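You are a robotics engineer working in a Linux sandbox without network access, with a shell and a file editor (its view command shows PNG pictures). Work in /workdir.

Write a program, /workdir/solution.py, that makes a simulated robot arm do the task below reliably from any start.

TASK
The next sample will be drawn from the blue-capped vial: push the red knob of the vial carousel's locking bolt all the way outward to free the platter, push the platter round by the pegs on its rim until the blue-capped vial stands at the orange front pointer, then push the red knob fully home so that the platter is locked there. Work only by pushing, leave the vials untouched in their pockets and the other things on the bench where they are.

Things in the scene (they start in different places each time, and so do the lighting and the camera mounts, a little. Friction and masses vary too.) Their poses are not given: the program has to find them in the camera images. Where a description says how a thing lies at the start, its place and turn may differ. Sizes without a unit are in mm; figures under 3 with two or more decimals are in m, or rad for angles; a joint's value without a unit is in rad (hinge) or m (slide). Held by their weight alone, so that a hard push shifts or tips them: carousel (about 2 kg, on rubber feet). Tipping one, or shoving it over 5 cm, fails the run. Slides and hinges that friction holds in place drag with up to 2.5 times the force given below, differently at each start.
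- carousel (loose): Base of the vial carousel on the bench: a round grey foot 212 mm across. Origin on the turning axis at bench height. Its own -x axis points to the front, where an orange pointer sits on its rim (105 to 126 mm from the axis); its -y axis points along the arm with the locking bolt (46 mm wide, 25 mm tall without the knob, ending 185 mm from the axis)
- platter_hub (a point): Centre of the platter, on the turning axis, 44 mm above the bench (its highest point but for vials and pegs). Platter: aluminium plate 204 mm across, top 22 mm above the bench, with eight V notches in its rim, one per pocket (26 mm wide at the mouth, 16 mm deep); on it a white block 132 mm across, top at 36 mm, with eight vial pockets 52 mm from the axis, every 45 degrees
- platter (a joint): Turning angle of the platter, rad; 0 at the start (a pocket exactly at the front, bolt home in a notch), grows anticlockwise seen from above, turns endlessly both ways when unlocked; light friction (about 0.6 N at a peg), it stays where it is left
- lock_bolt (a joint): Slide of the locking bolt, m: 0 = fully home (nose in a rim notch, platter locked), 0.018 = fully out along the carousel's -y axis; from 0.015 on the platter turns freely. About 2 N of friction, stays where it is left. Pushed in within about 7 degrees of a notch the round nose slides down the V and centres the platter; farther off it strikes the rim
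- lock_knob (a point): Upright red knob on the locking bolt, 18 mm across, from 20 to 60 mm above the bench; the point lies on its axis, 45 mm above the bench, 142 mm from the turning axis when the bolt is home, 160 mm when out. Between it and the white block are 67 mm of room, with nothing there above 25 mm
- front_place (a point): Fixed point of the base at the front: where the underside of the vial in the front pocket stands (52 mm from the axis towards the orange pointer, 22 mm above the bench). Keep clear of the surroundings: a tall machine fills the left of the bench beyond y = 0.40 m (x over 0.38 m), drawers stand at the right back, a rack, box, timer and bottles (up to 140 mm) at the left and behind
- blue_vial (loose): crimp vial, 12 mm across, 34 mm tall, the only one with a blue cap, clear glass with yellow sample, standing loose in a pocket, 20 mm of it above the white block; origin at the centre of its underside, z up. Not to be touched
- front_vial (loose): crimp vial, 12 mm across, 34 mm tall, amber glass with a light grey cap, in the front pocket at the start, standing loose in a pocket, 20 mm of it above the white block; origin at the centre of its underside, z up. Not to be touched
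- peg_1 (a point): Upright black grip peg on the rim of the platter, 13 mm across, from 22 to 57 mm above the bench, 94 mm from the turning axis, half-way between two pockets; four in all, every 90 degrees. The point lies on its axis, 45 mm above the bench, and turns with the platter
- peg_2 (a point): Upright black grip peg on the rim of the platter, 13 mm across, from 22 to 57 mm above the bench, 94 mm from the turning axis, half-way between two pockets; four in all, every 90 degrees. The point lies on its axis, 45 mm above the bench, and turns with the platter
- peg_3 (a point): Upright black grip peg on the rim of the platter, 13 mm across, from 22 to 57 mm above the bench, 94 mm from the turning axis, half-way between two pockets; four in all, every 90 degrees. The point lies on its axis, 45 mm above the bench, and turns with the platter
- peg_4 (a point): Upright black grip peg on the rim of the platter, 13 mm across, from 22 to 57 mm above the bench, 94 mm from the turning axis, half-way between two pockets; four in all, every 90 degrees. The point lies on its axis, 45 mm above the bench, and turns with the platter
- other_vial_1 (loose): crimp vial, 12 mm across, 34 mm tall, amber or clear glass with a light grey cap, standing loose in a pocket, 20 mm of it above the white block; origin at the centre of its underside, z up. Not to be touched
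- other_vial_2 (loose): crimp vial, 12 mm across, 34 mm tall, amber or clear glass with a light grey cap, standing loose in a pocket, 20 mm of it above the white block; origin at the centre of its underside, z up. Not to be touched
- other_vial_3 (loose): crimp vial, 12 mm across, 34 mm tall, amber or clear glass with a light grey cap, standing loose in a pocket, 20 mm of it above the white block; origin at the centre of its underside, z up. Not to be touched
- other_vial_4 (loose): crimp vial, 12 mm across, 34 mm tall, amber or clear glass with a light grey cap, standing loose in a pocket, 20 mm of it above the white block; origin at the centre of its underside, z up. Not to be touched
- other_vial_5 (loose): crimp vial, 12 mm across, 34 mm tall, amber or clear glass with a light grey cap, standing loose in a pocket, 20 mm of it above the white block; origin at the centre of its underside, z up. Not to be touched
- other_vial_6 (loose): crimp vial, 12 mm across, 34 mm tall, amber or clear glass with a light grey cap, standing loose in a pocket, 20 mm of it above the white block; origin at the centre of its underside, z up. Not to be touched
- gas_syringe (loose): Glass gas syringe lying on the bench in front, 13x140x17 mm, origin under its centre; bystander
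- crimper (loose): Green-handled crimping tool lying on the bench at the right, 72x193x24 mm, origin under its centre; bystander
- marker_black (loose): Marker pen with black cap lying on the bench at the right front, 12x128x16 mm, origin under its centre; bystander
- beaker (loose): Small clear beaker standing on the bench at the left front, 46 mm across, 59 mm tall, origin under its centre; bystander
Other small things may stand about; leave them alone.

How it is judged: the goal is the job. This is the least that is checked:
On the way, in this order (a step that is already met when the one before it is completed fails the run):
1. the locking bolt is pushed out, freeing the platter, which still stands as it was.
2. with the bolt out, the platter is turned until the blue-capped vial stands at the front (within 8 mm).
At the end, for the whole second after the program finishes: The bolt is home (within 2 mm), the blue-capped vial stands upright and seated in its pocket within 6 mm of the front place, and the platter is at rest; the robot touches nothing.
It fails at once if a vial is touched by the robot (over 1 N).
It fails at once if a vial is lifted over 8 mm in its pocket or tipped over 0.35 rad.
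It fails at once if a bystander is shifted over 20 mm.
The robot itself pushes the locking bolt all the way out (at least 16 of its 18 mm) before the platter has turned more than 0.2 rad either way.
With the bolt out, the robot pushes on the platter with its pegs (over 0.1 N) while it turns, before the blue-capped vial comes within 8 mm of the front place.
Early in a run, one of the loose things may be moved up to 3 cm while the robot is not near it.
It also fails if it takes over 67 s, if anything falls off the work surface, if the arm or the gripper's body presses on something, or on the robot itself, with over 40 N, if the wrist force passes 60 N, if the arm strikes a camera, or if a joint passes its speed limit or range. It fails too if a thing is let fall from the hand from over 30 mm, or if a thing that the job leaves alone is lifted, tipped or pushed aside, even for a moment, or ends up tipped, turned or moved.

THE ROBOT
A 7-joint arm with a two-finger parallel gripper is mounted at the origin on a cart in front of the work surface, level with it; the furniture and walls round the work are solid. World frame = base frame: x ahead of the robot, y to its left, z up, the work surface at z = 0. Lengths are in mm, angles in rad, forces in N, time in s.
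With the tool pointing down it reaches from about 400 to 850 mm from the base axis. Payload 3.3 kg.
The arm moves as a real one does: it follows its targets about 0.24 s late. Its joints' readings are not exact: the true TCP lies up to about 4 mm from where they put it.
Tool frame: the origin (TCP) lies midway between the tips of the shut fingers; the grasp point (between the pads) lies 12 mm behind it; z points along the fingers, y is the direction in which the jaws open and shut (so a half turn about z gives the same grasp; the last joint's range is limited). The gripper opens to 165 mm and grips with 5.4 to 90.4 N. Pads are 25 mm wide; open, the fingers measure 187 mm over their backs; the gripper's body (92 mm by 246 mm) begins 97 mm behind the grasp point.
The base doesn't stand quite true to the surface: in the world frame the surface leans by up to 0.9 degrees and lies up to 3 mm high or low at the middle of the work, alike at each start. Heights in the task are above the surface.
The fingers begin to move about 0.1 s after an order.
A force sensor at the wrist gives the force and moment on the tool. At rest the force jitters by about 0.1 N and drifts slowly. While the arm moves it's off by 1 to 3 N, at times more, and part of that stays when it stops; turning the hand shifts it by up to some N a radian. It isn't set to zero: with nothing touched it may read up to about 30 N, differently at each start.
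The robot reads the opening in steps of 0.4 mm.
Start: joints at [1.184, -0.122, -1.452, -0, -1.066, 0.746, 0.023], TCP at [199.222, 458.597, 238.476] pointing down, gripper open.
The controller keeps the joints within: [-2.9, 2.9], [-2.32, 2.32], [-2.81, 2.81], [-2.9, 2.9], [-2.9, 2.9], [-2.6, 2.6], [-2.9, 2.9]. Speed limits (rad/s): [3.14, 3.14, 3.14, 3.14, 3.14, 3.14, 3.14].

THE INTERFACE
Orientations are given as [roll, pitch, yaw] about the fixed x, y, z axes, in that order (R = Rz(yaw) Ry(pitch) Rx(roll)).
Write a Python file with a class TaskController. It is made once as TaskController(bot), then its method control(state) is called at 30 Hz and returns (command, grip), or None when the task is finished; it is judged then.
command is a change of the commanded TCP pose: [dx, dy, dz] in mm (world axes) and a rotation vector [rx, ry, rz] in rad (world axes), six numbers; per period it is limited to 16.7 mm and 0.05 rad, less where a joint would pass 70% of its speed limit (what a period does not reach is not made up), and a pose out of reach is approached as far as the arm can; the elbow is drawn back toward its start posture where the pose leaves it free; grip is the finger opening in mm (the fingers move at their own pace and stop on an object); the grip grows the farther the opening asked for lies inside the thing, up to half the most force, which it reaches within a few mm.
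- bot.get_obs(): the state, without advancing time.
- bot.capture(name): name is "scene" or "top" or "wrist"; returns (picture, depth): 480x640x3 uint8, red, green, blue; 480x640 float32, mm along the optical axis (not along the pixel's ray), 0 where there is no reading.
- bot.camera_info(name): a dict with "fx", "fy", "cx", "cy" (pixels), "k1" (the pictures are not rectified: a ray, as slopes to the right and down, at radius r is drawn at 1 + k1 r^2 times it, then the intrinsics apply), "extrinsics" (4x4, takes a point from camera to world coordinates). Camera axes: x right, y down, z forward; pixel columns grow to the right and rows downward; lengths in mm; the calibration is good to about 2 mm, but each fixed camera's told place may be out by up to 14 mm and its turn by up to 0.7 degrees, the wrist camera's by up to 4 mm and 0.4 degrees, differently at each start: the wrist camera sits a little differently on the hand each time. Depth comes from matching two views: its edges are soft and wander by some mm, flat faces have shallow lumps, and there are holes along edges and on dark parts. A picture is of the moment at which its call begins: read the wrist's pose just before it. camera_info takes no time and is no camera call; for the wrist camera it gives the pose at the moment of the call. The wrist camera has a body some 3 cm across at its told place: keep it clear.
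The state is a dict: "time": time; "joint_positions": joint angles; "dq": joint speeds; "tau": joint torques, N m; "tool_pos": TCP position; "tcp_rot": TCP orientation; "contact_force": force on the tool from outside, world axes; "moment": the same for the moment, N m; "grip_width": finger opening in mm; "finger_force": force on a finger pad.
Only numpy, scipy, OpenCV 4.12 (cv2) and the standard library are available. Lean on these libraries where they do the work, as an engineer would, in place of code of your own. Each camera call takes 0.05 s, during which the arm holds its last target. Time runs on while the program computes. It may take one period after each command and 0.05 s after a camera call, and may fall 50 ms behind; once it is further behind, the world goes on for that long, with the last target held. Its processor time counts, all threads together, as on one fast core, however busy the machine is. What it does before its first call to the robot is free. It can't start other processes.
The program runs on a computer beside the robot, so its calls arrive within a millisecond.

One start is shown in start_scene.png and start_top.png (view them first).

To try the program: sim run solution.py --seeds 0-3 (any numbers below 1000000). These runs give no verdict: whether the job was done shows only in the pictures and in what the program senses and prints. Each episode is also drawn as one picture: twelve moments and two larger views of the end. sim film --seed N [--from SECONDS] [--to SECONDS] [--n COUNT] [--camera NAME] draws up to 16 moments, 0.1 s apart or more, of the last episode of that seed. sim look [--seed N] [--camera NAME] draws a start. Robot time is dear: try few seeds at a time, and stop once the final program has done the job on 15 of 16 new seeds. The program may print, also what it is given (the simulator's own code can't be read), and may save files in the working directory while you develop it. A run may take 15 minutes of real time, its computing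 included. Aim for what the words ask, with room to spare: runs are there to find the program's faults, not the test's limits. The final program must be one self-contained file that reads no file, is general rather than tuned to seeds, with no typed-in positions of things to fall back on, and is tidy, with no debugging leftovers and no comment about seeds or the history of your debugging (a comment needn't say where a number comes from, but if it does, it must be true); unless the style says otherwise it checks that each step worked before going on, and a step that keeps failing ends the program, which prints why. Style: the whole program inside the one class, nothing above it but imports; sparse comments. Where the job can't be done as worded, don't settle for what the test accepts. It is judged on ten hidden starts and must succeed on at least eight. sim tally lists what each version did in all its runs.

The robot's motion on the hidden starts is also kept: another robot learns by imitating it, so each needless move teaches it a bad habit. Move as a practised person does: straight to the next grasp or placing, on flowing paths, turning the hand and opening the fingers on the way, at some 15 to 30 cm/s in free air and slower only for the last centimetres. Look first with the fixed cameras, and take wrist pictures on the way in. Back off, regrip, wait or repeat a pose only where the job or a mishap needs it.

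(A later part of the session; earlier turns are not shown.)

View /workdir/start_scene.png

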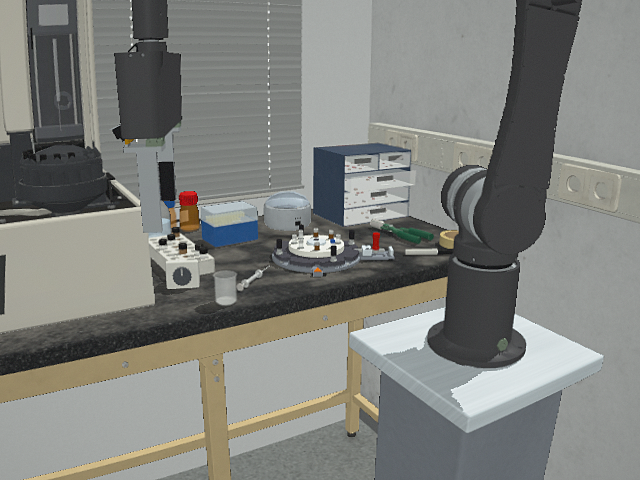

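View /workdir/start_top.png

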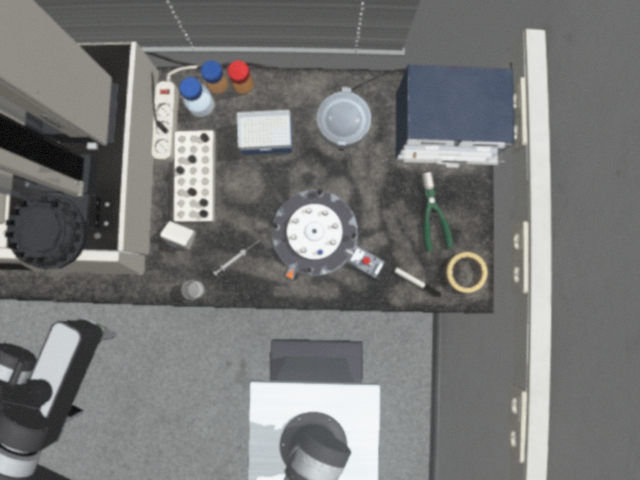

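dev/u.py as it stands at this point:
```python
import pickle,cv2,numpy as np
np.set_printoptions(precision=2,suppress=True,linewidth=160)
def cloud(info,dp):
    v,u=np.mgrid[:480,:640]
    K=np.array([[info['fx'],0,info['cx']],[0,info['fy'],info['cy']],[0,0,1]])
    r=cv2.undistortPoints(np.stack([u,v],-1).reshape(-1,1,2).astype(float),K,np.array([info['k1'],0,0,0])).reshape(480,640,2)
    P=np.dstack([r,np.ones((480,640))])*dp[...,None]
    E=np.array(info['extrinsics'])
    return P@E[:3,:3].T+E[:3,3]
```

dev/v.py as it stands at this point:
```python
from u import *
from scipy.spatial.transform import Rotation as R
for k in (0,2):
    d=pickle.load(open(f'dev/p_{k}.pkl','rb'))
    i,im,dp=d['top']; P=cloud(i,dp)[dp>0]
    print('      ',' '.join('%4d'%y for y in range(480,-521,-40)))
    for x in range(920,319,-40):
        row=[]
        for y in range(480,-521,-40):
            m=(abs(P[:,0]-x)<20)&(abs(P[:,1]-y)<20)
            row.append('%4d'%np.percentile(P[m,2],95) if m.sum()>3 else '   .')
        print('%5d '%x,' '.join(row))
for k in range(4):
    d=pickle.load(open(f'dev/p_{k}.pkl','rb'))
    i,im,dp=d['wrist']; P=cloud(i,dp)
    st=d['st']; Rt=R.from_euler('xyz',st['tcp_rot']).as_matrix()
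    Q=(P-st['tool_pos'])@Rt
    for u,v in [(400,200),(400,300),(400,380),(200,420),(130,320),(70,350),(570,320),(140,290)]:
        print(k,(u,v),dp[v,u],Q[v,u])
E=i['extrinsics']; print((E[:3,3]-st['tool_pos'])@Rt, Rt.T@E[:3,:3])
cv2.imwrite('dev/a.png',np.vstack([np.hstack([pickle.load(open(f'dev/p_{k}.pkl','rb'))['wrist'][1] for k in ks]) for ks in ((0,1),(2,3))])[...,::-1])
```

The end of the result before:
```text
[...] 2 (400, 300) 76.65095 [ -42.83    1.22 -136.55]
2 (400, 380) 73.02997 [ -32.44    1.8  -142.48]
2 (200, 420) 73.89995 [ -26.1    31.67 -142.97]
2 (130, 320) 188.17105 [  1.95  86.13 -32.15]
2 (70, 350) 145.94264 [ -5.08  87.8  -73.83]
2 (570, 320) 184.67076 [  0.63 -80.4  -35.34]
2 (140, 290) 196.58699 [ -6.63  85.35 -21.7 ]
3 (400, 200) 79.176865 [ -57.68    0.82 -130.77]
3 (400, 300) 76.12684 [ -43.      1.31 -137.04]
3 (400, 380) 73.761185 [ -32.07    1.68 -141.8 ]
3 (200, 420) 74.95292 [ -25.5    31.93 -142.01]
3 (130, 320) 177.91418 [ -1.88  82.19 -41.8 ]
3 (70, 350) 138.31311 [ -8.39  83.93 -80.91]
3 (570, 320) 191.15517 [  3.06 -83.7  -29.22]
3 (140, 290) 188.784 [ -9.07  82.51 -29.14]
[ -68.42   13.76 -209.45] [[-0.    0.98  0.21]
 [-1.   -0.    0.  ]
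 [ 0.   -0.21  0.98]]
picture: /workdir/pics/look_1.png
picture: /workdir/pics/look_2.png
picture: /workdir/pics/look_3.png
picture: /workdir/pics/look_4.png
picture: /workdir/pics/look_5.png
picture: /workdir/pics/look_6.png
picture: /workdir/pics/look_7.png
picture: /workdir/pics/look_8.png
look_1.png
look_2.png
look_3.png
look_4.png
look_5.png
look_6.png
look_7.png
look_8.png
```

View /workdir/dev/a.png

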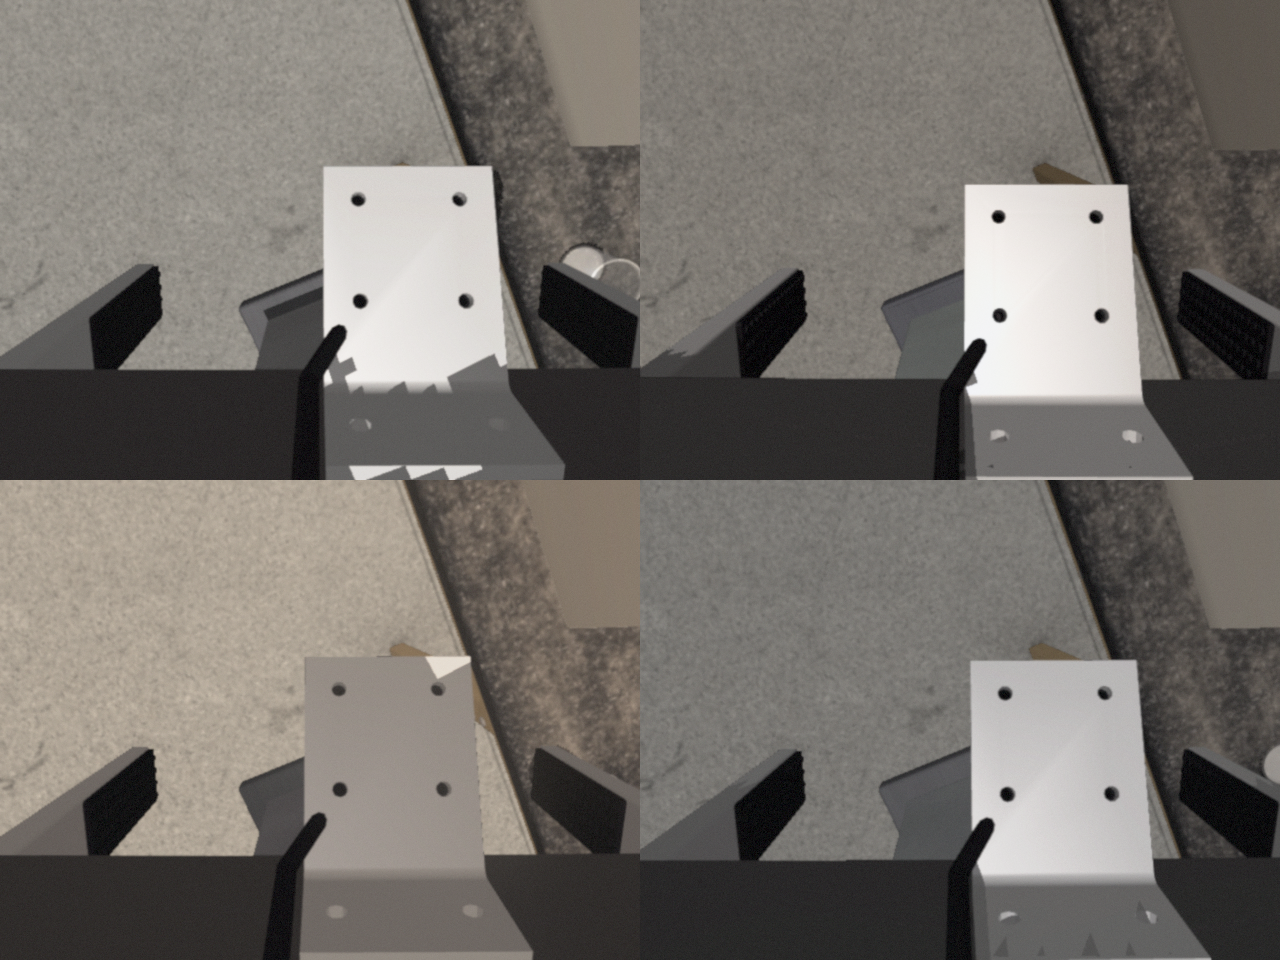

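```bash
cd /workdir; python3 -c "
import cv2,numpy as np
I=[cv2.imread(f'pics/look_{k}.png') for k in range(1,9)]; print(I[0].shape)
I=[cv2.resize(i[110:330,200:480],None,fx=1.7,fy=1.7,interpolation=cv2.INTER_CUBIC) for i in I]
cv2.imwrite('dev/a.png',np.vstack([np.hstack(I[:4]),np.hstack(I[4:])]))"
```

View /workdir/dev/a.png

```text
(480, 640, 3)
```

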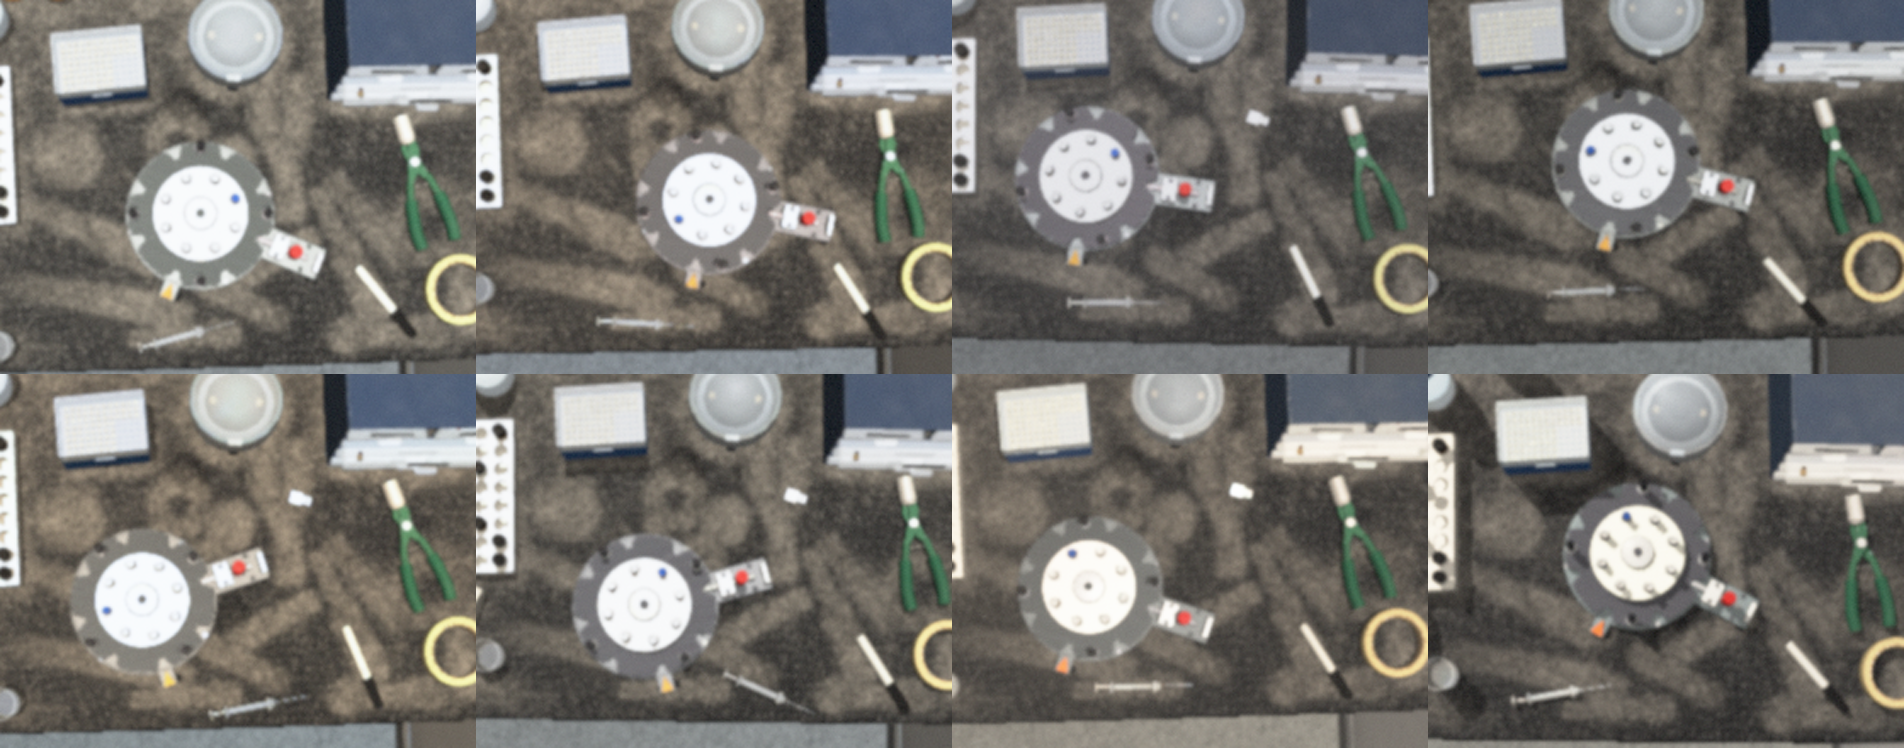

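```bash
cd /workdir; cat > dev/probe2.py <<'E'
import numpy as np, pickle, glob, cv2
from scipy.spatial.transform import Rotation as R
from scipy.interpolate import BSpline
class TaskController:
    def __init__(s, bot):
        s.bot=bot; s.log=[]; s.pics=[]; s.g=s.run()
    def cap(s,n):
        st=s.bot.get_obs(); i=s.bot.camera_info(n); r=(n,st,i)+tuple(s.bot.capture(n)); s.pics.append(r); return r
    def go(s,pts,T,shots=()):
        pts=np.vstack([s.cmd,pts]); k=min(3,len(pts)-1)
        b=BSpline(np.r_[[0]*k,np.linspace(0,1,len(pts)-k+1),[1]*k],pts,k)
        n=int(T*30)
        for j in range(1,n+1):
            u=j/n; u=u*u*(3-2*u)
            if j in shots: s.cap('wrist')
            d=b(u)-s.cmd; s.cmd=s.cmd+d
            yield [*d[:3],0,0,d[3]],0
    def hold(s,n):
        for _ in range(n): yield [0]*6,0
    def run(s):
        _,st,i,im,dp=s.cap('top')
        def P(u,v):
            x=np.array([(u-i['cx'])/i['fx'],(v-i['cy'])/i['fy'],1])*np.median(dp[v-2:v+3,u-2:u+3]); E=i['extrinsics']; return E[:3,:3]@x+E[:3,3]
        f=im.astype(np.float32); g=f.min(2)
        red=cv2.GaussianBlur(f[...,0]-f[...,1:].max(2),(0,0),2); red[:170]=0; red[:,:280]=0
        v,u=np.unravel_index(red.argmax(),red.shape); K=P(u,v)
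        yy,xx=np.mgrid[-45:46,-45:46]; r=np.hypot(xx,yy); a=(r<26)*1.;b=((r>30)&(r<41))*1.
        sc=cv2.filter2D(g,-1,a/a.sum()-b/b.sum()); Y,X=np.mgrid[:480,:640]; sc[abs(np.hypot(X-u,Y-v)-60)>10]=0
        v,u=np.unravel_index(sc.argmax(),sc.shape); C=P(u,v)
        th=np.arctan2(*(K-C)[1::-1])+np.pi/2
        print(C,K,th)
        def W(x,y,z,h=0): return [C[0]+x*np.cos(th)-y*np.sin(th),C[1]+x*np.sin(th)+y*np.cos(th),z,th+h]
        s.cmd=np.r_[st['tool_pos'],st['tcp_rot'][2]+np.pi]
        yield from s.go([[400,280,236,0.7],W(-90,20,200),W(-70,-90,160)],3,(55,65,75))
        yield from s.hold(20); s.cap('wrist'); s.cap('scene')
        yield from s.go([W(0,-112,100)],1,(15,))
        yield from s.hold(20); s.cap('wrist'); s.cap('scene'); s.cap('top')
        yield from s.go([W(-94,0,90,-0.0)],1.2)
        yield from s.hold(15); s.cap('wrist'); s.cap('scene')
        yield from s.go([W(-66,66,90,-0.9)],1.2)
        yield from s.hold(15); s.cap('wrist'); s.cap('scene')
    def control(s, st):
        r=next(s.g,None)
        s.log.append((st,s.cmd.copy()))
        if r is None:
            k=len(glob.glob('/workdir/dev/q_*.pkl'))
            pickle.dump((s.log,s.pics),open('/workdir/dev/q_%d.pkl'%k,'wb'))
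        return r
E
sim run dev/probe2.py --seeds 1-2
cat > dev/v.py <<'E'
from u import *
import sys
for k in (0,1):
    log,pics=pickle.load(open(f'dev/q_{k}.pkl','rb'))
    W=[p[3] for p in pics if p[0]=='wrist']
    S=[cv2.resize(p[3][100:292,200:456],None,fx=2.5,fy=2.5,interpolation=cv2.INTER_CUBIC) for p in pics if p[0]=='scene']
    I=W+S
    cv2.imwrite(f'dev/a{k}.png',np.vstack([np.hstack(I[j:j+3]) for j in (0,3,6,9)])[...,::-1])
for st,c in log[::4]: print('%.2f'%st['time'],c,st['tool_pos']-c[:3],st['tcp_rot'],st['contact_force'],st['joint_positions'],'%.0f'%st['grip_width'])
E
python3 dev/v.py
```

View /workdir/dev/a0.png

View /workdir/dev/a1.png

```text
seed 1: ran (10.79 s, 0.06 s of it while the program computed)
  peaks (forces smoothed over 0.04 s; joint_speed as a share of its limit): {'wrist_N': 2.32, 'joint_speed': 0.4}
  printed:
    [515.62370191  76.12750728  43.86059289] [578.68628466 -51.73457714  47.47909214] 0.4581991337380107
seed 2: ran (10.78 s, 0.05 s of it while the program computed)
  peaks (forces smoothed over 0.04 s; joint_speed as a share of its limit): {'wrist_N': 2.21, 'joint_speed': 0.36}
  printed:
    [577.15855375  73.07316795  54.885012  ] [519.28623641 -59.18915575  62.19006565] -0.4124583578749448
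seed 1 drawn, picture: /workdir/pics/film_6_1.png
seed 2 drawn, picture: /workdir/pics/film_6_2.png
2 run
0.00 [198.43 458.06 235.86   1.16] [-0.22  0.2  -0.  ] [ 3.14 -0.   -1.98] [ -0.29  -2.76 -10.8 ] [ 1.18 -0.12 -1.45  0.   -1.07  0.74  0.02] 165
0.23 [203.59 453.49 235.86   1.15] [-5.41  4.78  0.01] [ 3.14 -0.   -1.98] [ -0.38  -2.84 -10.89] [ 1.18 -0.12 -1.45  0.   -1.07  0.74  0.02] 162
0.37 [214.93 443.34 235.79   1.12] [-16.47  14.81   0.61] [ 3.14 -0.   -1.98] [ -4.35  -1.21 -11.  ] [ 1.18 -0.12 -1.45  0.   -1.07  0.74  0.02] 132
0.50 [231.5  428.26 235.54   1.08] [-25.91  24.49   2.25] [ 3.14 -0.   -2.  ] [ -0.98  -2.42 -10.87] [ 1.17 -0.13 -1.46  0.   -1.07  0.74  0.02] 97
0.63 [252.22 408.91 234.98   1.02] [-34.14  32.73   3.17] [ 3.14 -0.   -2.03] [ -1.5   -1.76 -10.87] [ 1.13 -0.14 -1.47  0.   -1.07  0.74  0.02] 62
0.77 [275.98 386.01 233.94   0.94] [-40.74  40.42   4.12] [ 3.14 -0.   -2.07] [ -0.66  -3.08 -11.2 ] [ 1.09 -0.15 -1.48  0.   -1.08  0.74  0.02] 27
0.90 [301.62 360.26 232.3    0.84] [-45.65  47.1    5.23] [ 3.14 -0.   -2.13] [ -0.21  -3.1  -10.44] [ 1.03 -0.17 -1.49  0.   -1.08  0.73  0.03] 2
1.03 [328.06 332.35 229.95   0.73] [-48.48  52.5    6.53] [ 3.14  0.   -2.21] [ -0.41  -2.53 -10.48] [ 0.97 -0.18 -1.51  0.   -1.09  0.73  0.04] 0
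1.17 [354.26 302.97 226.83   0.61] [-49.3   56.52   7.97] [ 3.14  0.   -2.31] [ -0.84  -3.05 -10.59] [ 0.89 -0.19 -1.52  0.   -1.09  0.72  0.06] 0
1.30 [379.3  272.78 222.93   0.48] [-48.24  59.18   9.48] [ 3.14  0.   -2.42] [ -0.22  -3.81 -11.14] [ 0.81 -0.2  -1.53  0.   -1.1   0.72  0.09] 0
1.43 [402.39 242.4  218.29   0.34] [-45.72  60.33  10.93] [-3.14 -0.   -2.54] [  0.14  -3.01 -11.89] [ 0.73 -0.2  -1.54 -0.   -1.1   0.71  0.13] 0
1.57 [422.92 212.42 212.98   0.2 ] [-42.41  59.78  12.92] [-3.14 -0.   -2.67] [ -0.93  -2.4  -10.74] [ 0.65 -0.2  -1.54 -0.   -1.09  0.71  0.18] 0
1.70 [440.42 183.36 207.15   0.07] [-37.14  58.65  14.78] [-3.14  0.   -2.81] [  0.06  -3.3  -11.26] [ 0.57 -0.2  -1.55 -0.   -1.09  0.7   0.23] 0
1.83 [454.65 155.69 200.94  -0.05] [-30.98  55.95  15.83] [ 3.14  0.   -2.94] [  0.55  -2.89 -11.22] [ 0.49 -0.19 -1.55 -0.   -1.08  0.7   0.29] 0
2.02 [465.55 129.82 194.54  -0.15] [-19.21  41.97  14.33] [-3.14  0.   -3.12] [ -0.46  -3.59 -11.21] [ 0.39 -0.18 -1.56 -0.   -1.08  0.69  0.37] 0
2.15 [473.23 106.09 188.16  -0.24] [-16.22  43.41  15.77] [-3.14  0.    3.07] [ -0.51  -3.1  -11.06] [ 0.34 -0.17 -1.56 -0.   -1.07  0.68  0.41] 0
2.28 [478.02  84.79 181.99  -0.31] [-11.99  42.5   16.29] [-3.14  0.    2.98] [  0.61  -3.11 -10.93] [ 0.29 -0.17 -1.57 -0.   -1.07  0.68  0.45] 0
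2.47 [480.36  66.15 176.24  -0.35] [-5.62 32.2  14.34] [-3.14  0.    2.88] [ -0.63  -3.23 -11.09] [ 0.23 -0.16 -1.58 -0.   -1.06  0.67  0.49] 0
2.60 [480.83  50.35 171.1   -0.38] [-2.24 32.38 13.94] [-3.14  0.    2.83] [ -0.17  -2.9  -10.58] [ 0.2  -0.16 -1.59 -0.   -1.06  0.66  0.5 ] 0
2.78 [480.1   37.56 166.74  -0.4 ] [ 0.85 23.38 10.14] [-3.14 -0.    2.78] [ -0.53  -2.55 -11.93] [ 0.15 -0.16 -1.6  -0.   -1.05  0.65  0.51] 0
2.92 [478.81  27.92 163.35  -0.41] [ 2.45 20.17  8.64] [-3.14 -0.    2.75] [ -0.48  -2.56 -11.05] [ 0.12 -0.16 -1.61 -0.   -1.05  0.64  0.51] 0
3.05 [477.61  21.6  161.07  -0.41] [ 2.98 16.76  7.32] [-3.14 -0.    2.74] [ -0.41  -3.38 -10.7 ] [ 0.1  -0.17 -1.62 -0.   -1.05  0.64  0.5 ] 0
3.18 [476.98  18.8  160.04  -0.41] [ 2.65 10.43  5.69] [-3.14 -0.    2.73] [ -0.32  -3.19 -10.77] [ 0.09 -0.17 -1.63 -0.   -1.05  0.63  0.49] 0
3.32 [476.95  18.68 160.    -0.41] [1.82 3.96 3.95] [-3.14 -0.    2.73] [ -0.46  -3.16 -10.76] [ 0.07 -0.17 -1.64 -0.   -1.05  0.63  0.48] 0
3.45 [476.95  18.68 160.    -0.41] [1.35 1.38 3.13] [-3.14 -0.    2.73] [ -0.65  -3.04 -10.88] [ 0.07 -0.18 -1.64 -0.   -1.05  0.63  0.48] 0
3.58 [476.95  18.68 160.    -0.41] [1.17 0.66 2.85] [3.14 0.   2.73] [ -0.51  -3.08 -10.86] [ 0.06 -0.18 -1.64 -0.   -1.05  0.62  0.48] 0
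3.72 [476.95  18.68 160.    -0.41] [1.06 0.59 2.72] [3.14 0.   2.73] [ -0.52  -3.11 -10.7 ] [ 0.06 -0.18 -1.64 -0.   -1.05  0.62  0.48] 0
3.85 [476.95  18.68 160.    -0.41] [0.99 0.97 2.66] [-3.14  0.    2.73] [ -0.5  -2.9 -10.5] [ 0.07 -0.18 -1.64 -0.   -1.05  0.62  0.48] 0
4.08 [478.5   17.33 158.32  -0.41] [-0.57  2.97  4.3 ] [ 3.14 -0.    2.73] [ -0.31  -3.09 -10.79] [ 0.07 -0.18 -1.64  0.   -1.05  0.62  0.48] 0
4.22 [484.58  12.03 151.72  -0.41] [-6.28  7.32 10.95] [3.14 0.   2.73] [ -0.44  -2.56 -10.83] [ 0.06 -0.18 -1.64  0.   -1.05  0.62  0.48] 0
4.35 [493.81   3.99 141.72  -0.41] [-13.95  12.46  18.36] [-3.14 -0.    2.73] [ -1.22  -2.6  -10.6 ] [ 0.06 -0.17 -1.64  0.   -1.05  0.63  0.47] 0
4.48 [504.61  -5.43 130.    -0.41] [-18.17  16.42  22.54] [-3.14 -0.    2.73] [ -1.25  -2.39 -10.01] [ 0.05 -0.15 -1.64  0.   -1.04  0.62  0.46] 0
4.67 [515.41 -14.84 118.28  -0.41] [-17.61  15.87  20.62] [-3.14 -0.    2.73] [ -0.3   -2.82 -10.31] [ 0.03 -0.12 -1.64  0.   -1.02  0.61  0.44] 0
4.80 [524.63 -22.88 108.28  -0.41] [-18.05  16.62  21.86] [-3.14 -0.    2.73] [ -0.43  -2.5  -10.81] [ 0.01 -0.1  -1.64  0.   -1.    0.6   0.42] 0
4.93 [530.71 -28.18 101.68  -0.41] [-14.2   13.71  18.53] [ 3.14 -0.    2.73] [ -0.84  -3.06 -11.09] [-0.01 -0.07 -1.63  0.   -0.99  0.59  0.41] 0
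5.07 [532.26 -29.53 100.    -0.41] [-6.53  7.67 11.45] [3.14 0.   2.73] [ -0.39  -3.15 -11.39] [-0.02 -0.04 -1.62  0.   -0.97  0.58  0.39] 0
5.20 [532.26 -29.53 100.    -0.41] [-2.01  1.61  5.81] [3.14 0.   2.73] [ -0.18  -2.91 -11.68] [-0.03 -0.03 -1.62  0.   -0.97  0.58  0.38] 0
5.33 [532.26 -29.53 100.    -0.41] [ 0.01 -0.03  3.73] [-3.14  0.    2.72] [ -0.45  -3.06 -11.08] [-0.03 -0.02 -1.62 -0.   -0.96  0.58  0.38] 0
5.47 [532.26 -29.53 100.    -0.41] [0.78 0.07 3.15] [3.14 0.   2.73] [ -0.59  -2.95 -10.73] [-0.03 -0.02 -1.62 -0.   -0.96  0.58  0.38] 0
5.60 [532.26 -29.53 100.    -0.41] [1.03 0.84 2.92] [3.14 0.   2.73] [ -0.62  -2.79 -10.76] [-0.03 -0.02 -1.62 -0.   -0.96  0.58  0.38] 0
5.73 [532.17 -29.22  99.98  -0.41] [1.21 1.43 2.82] [3.14 0.   2.73] [ -0.44  -3.78 -10.7 ] [-0.03 -0.02 -1.62 -0.   -0.96  0.58  0.38] 0
6.02 [530.1  -22.17  99.47  -0.41] [ 3.21 -6.38  3.19] [-3.14  0.    2.73] [ -0.65  -3.11 -10.67] [-0.03 -0.02 -1.62 -0.   -0.96  0.58  0.38] 0
6.15 [525.82  -7.61  98.44  -0.41] [  7.9  -20.57   4.26] [3.14 0.   2.73] [ -0.46  -2.72 -10.94] [-0.03 -0.02 -1.62 -0.   -0.96  0.58  0.38] 0
6.28 [520.02  12.13  97.03  -0.41] [ 12.35 -33.04   5.39] [3.14 0.   2.72] [ -0.18  -3.93 -10.88] [-0.02 -0.02 -1.62 -0.   -0.96  0.58  0.4 ] 0
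6.42 [513.37  34.77  95.42  -0.41] [ 13.83 -40.28   5.63] [-3.14  0.    2.73] [ -0.45  -3.67 -11.04] [ 0.01 -0.04 -1.64 -0.   -0.97  0.57  0.43] 0
6.55 [506.55  57.98  93.76  -0.41] [ 14.59 -43.36   5.84] [-3.14  0.    2.73] [  0.26  -3.31 -11.11] [ 0.05 -0.05 -1.65 -0.   -0.97  0.57  0.47] 0
6.68 [500.24  79.46  92.23  -0.41] [ 14.45 -42.55   5.88] [3.14 0.   2.73] [ -0.59  -2.95 -11.63] [ 0.09 -0.06 -1.67 -0.   -0.97  0.56  0.51] 0
6.82 [495.11  96.9   90.99  -0.41] [ 12.99 -37.     5.6 ] [3.14 0.   2.73] [  0.75  -2.72 -10.41] [ 0.14 -0.07 -1.68 -0.   -0.98  0.56  0.55] 0
6.95 [491.85 107.99  90.2   -0.41] [  9.93 -26.34   4.95] [3.14 0.   2.74] [ -0.33  -2.7  -10.75] [ 0.18 -0.08 -1.69  0.   -0.98  0.55  0.59] 0
7.08 [491.04 110.75  90.    -0.41] [  5.75 -13.56   3.89] [ 3.14 -0.    2.73] [ -0.73  -2.23 -10.65] [ 0.22 -0.08 -1.69  0.   -0.98  0.55  0.62] 0
7.22 [491.04 110.75  90.    -0.41] [ 2.75 -4.5   3.1 ] [ 3.14 -0.    2.73] [ -0.58  -2.34 -10.89] [ 0.23 -0.09 -1.7   0.   -0.98  0.55  0.64] 0
7.35 [491.04 110.75  90.    -0.41] [ 1.58 -1.09  2.78] [ 3.14 -0.    2.73] [ -0.75  -2.7  -10.91] [ 0.24 -0.09 -1.7   0.   -0.98  0.55  0.65] 0
7.48 [491.04 110.75  90.    -0.41] [ 1.2  -0.11  2.66] [ 3.14 -0.    2.73] [ -0.45  -2.91 -10.93] [ 0.24 -0.09 -1.7   0.   -0.98  0.55  0.66] 0
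7.72 [491.51 111.19  90.    -0.42] [ 0.58 -0.33  2.6 ] [ 3.14 -0.    2.73] [ -0.39  -2.97 -10.99] [ 0.24 -0.09 -1.7   0.   -0.98  0.55  0.66] 0
7.85 [494.9  114.4   90.    -0.48] [-2.84 -3.39  2.61] [ 3.14 -0.    2.73] [ -0.61  -3.22 -10.93] [ 0.24 -0.09 -1.7   0.   -0.98  0.55  0.66] 0
7.98 [500.87 120.04  90.    -0.58] [-9.22 -8.13  2.04] [-3.14 -0.    2.7 ] [ -0.67  -3.13 -10.82] [ 0.25 -0.08 -1.7  -0.   -0.98  0.55  0.69] 0
8.12 [508.55 127.3   90.    -0.71] [-15.   -12.4    1.76] [-3.14 -0.    2.64] [ -0.43  -3.11 -10.25] [ 0.25 -0.07 -1.69 -0.   -0.98  0.56  0.76] 0
8.25 [517.1  135.37  90.    -0.86] [-17.59 -15.02   1.87] [-3.14 -0.    2.54] [ -0.66  -2.92 -10.85] [ 0.26 -0.06 -1.67 -0.   -0.97  0.56  0.86] 0
8.38 [525.64 143.45  90.    -1.01] [-18.73 -16.19   1.91] [-3.14 -0.    2.41] [ -0.56  -3.13 -10.75] [ 0.27 -0.04 -1.65 -0.   -0.96  0.57  1.  ] 0
8.52 [533.32 150.71  90.    -1.14] [-17.72 -15.61   1.94] [-3.14 -0.    2.27] [ -0.7   -3.52 -10.61] [ 0.28 -0.01 -1.63 -0.   -0.95  0.57  1.15] 0
8.65 [539.29 156.35  90.    -1.25] [-14.34 -13.24   1.96] [-3.14 -0.    2.13] [ -0.21  -3.13 -10.84] [ 0.29  0.01 -1.61 -0.   -0.94  0.58  1.3 ] 0
8.78 [542.69 159.56  90.    -1.3 ] [-10.59  -9.61   1.92] [-3.14 -0.    2.  ] [ -0.51  -3.07 -10.96] [ 0.3   0.04 -1.59 -0.   -0.94  0.58  1.43] 0
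8.92 [543.15 160.    90.    -1.31] [-5.51 -4.8   1.88] [-3.14 -0.    1.91] [ -0.56  -2.74 -11.04] [ 0.3   0.05 -1.57 -0.   -0.93  0.59  1.53] 0
9.05 [543.15 160.    90.    -1.31] [-2.49 -1.9   1.84] [-3.14  0.    1.86] [ -0.44  -3.04 -10.81] [ 0.31  0.06 -1.56 -0.   -0.93  0.59  1.59] 0
9.18 [543.15 160.    90.    -1.31] [-0.84 -0.63  2.16] [-3.14  0.    1.84] [ -0.35  -2.93 -11.1 ] [ 0.31  0.07 -1.56 -0.   -0.93  0.59  1.61] 0
9.32 [543.15 160.    90.    -1.31] [ 0.21 -0.09  2.46] [-3.14  0.    1.83] [ -0.69  -3.02 -10.89] [ 0.31  0.07 -1.55 -0.   -0.92  0.59  1.62] 0
```

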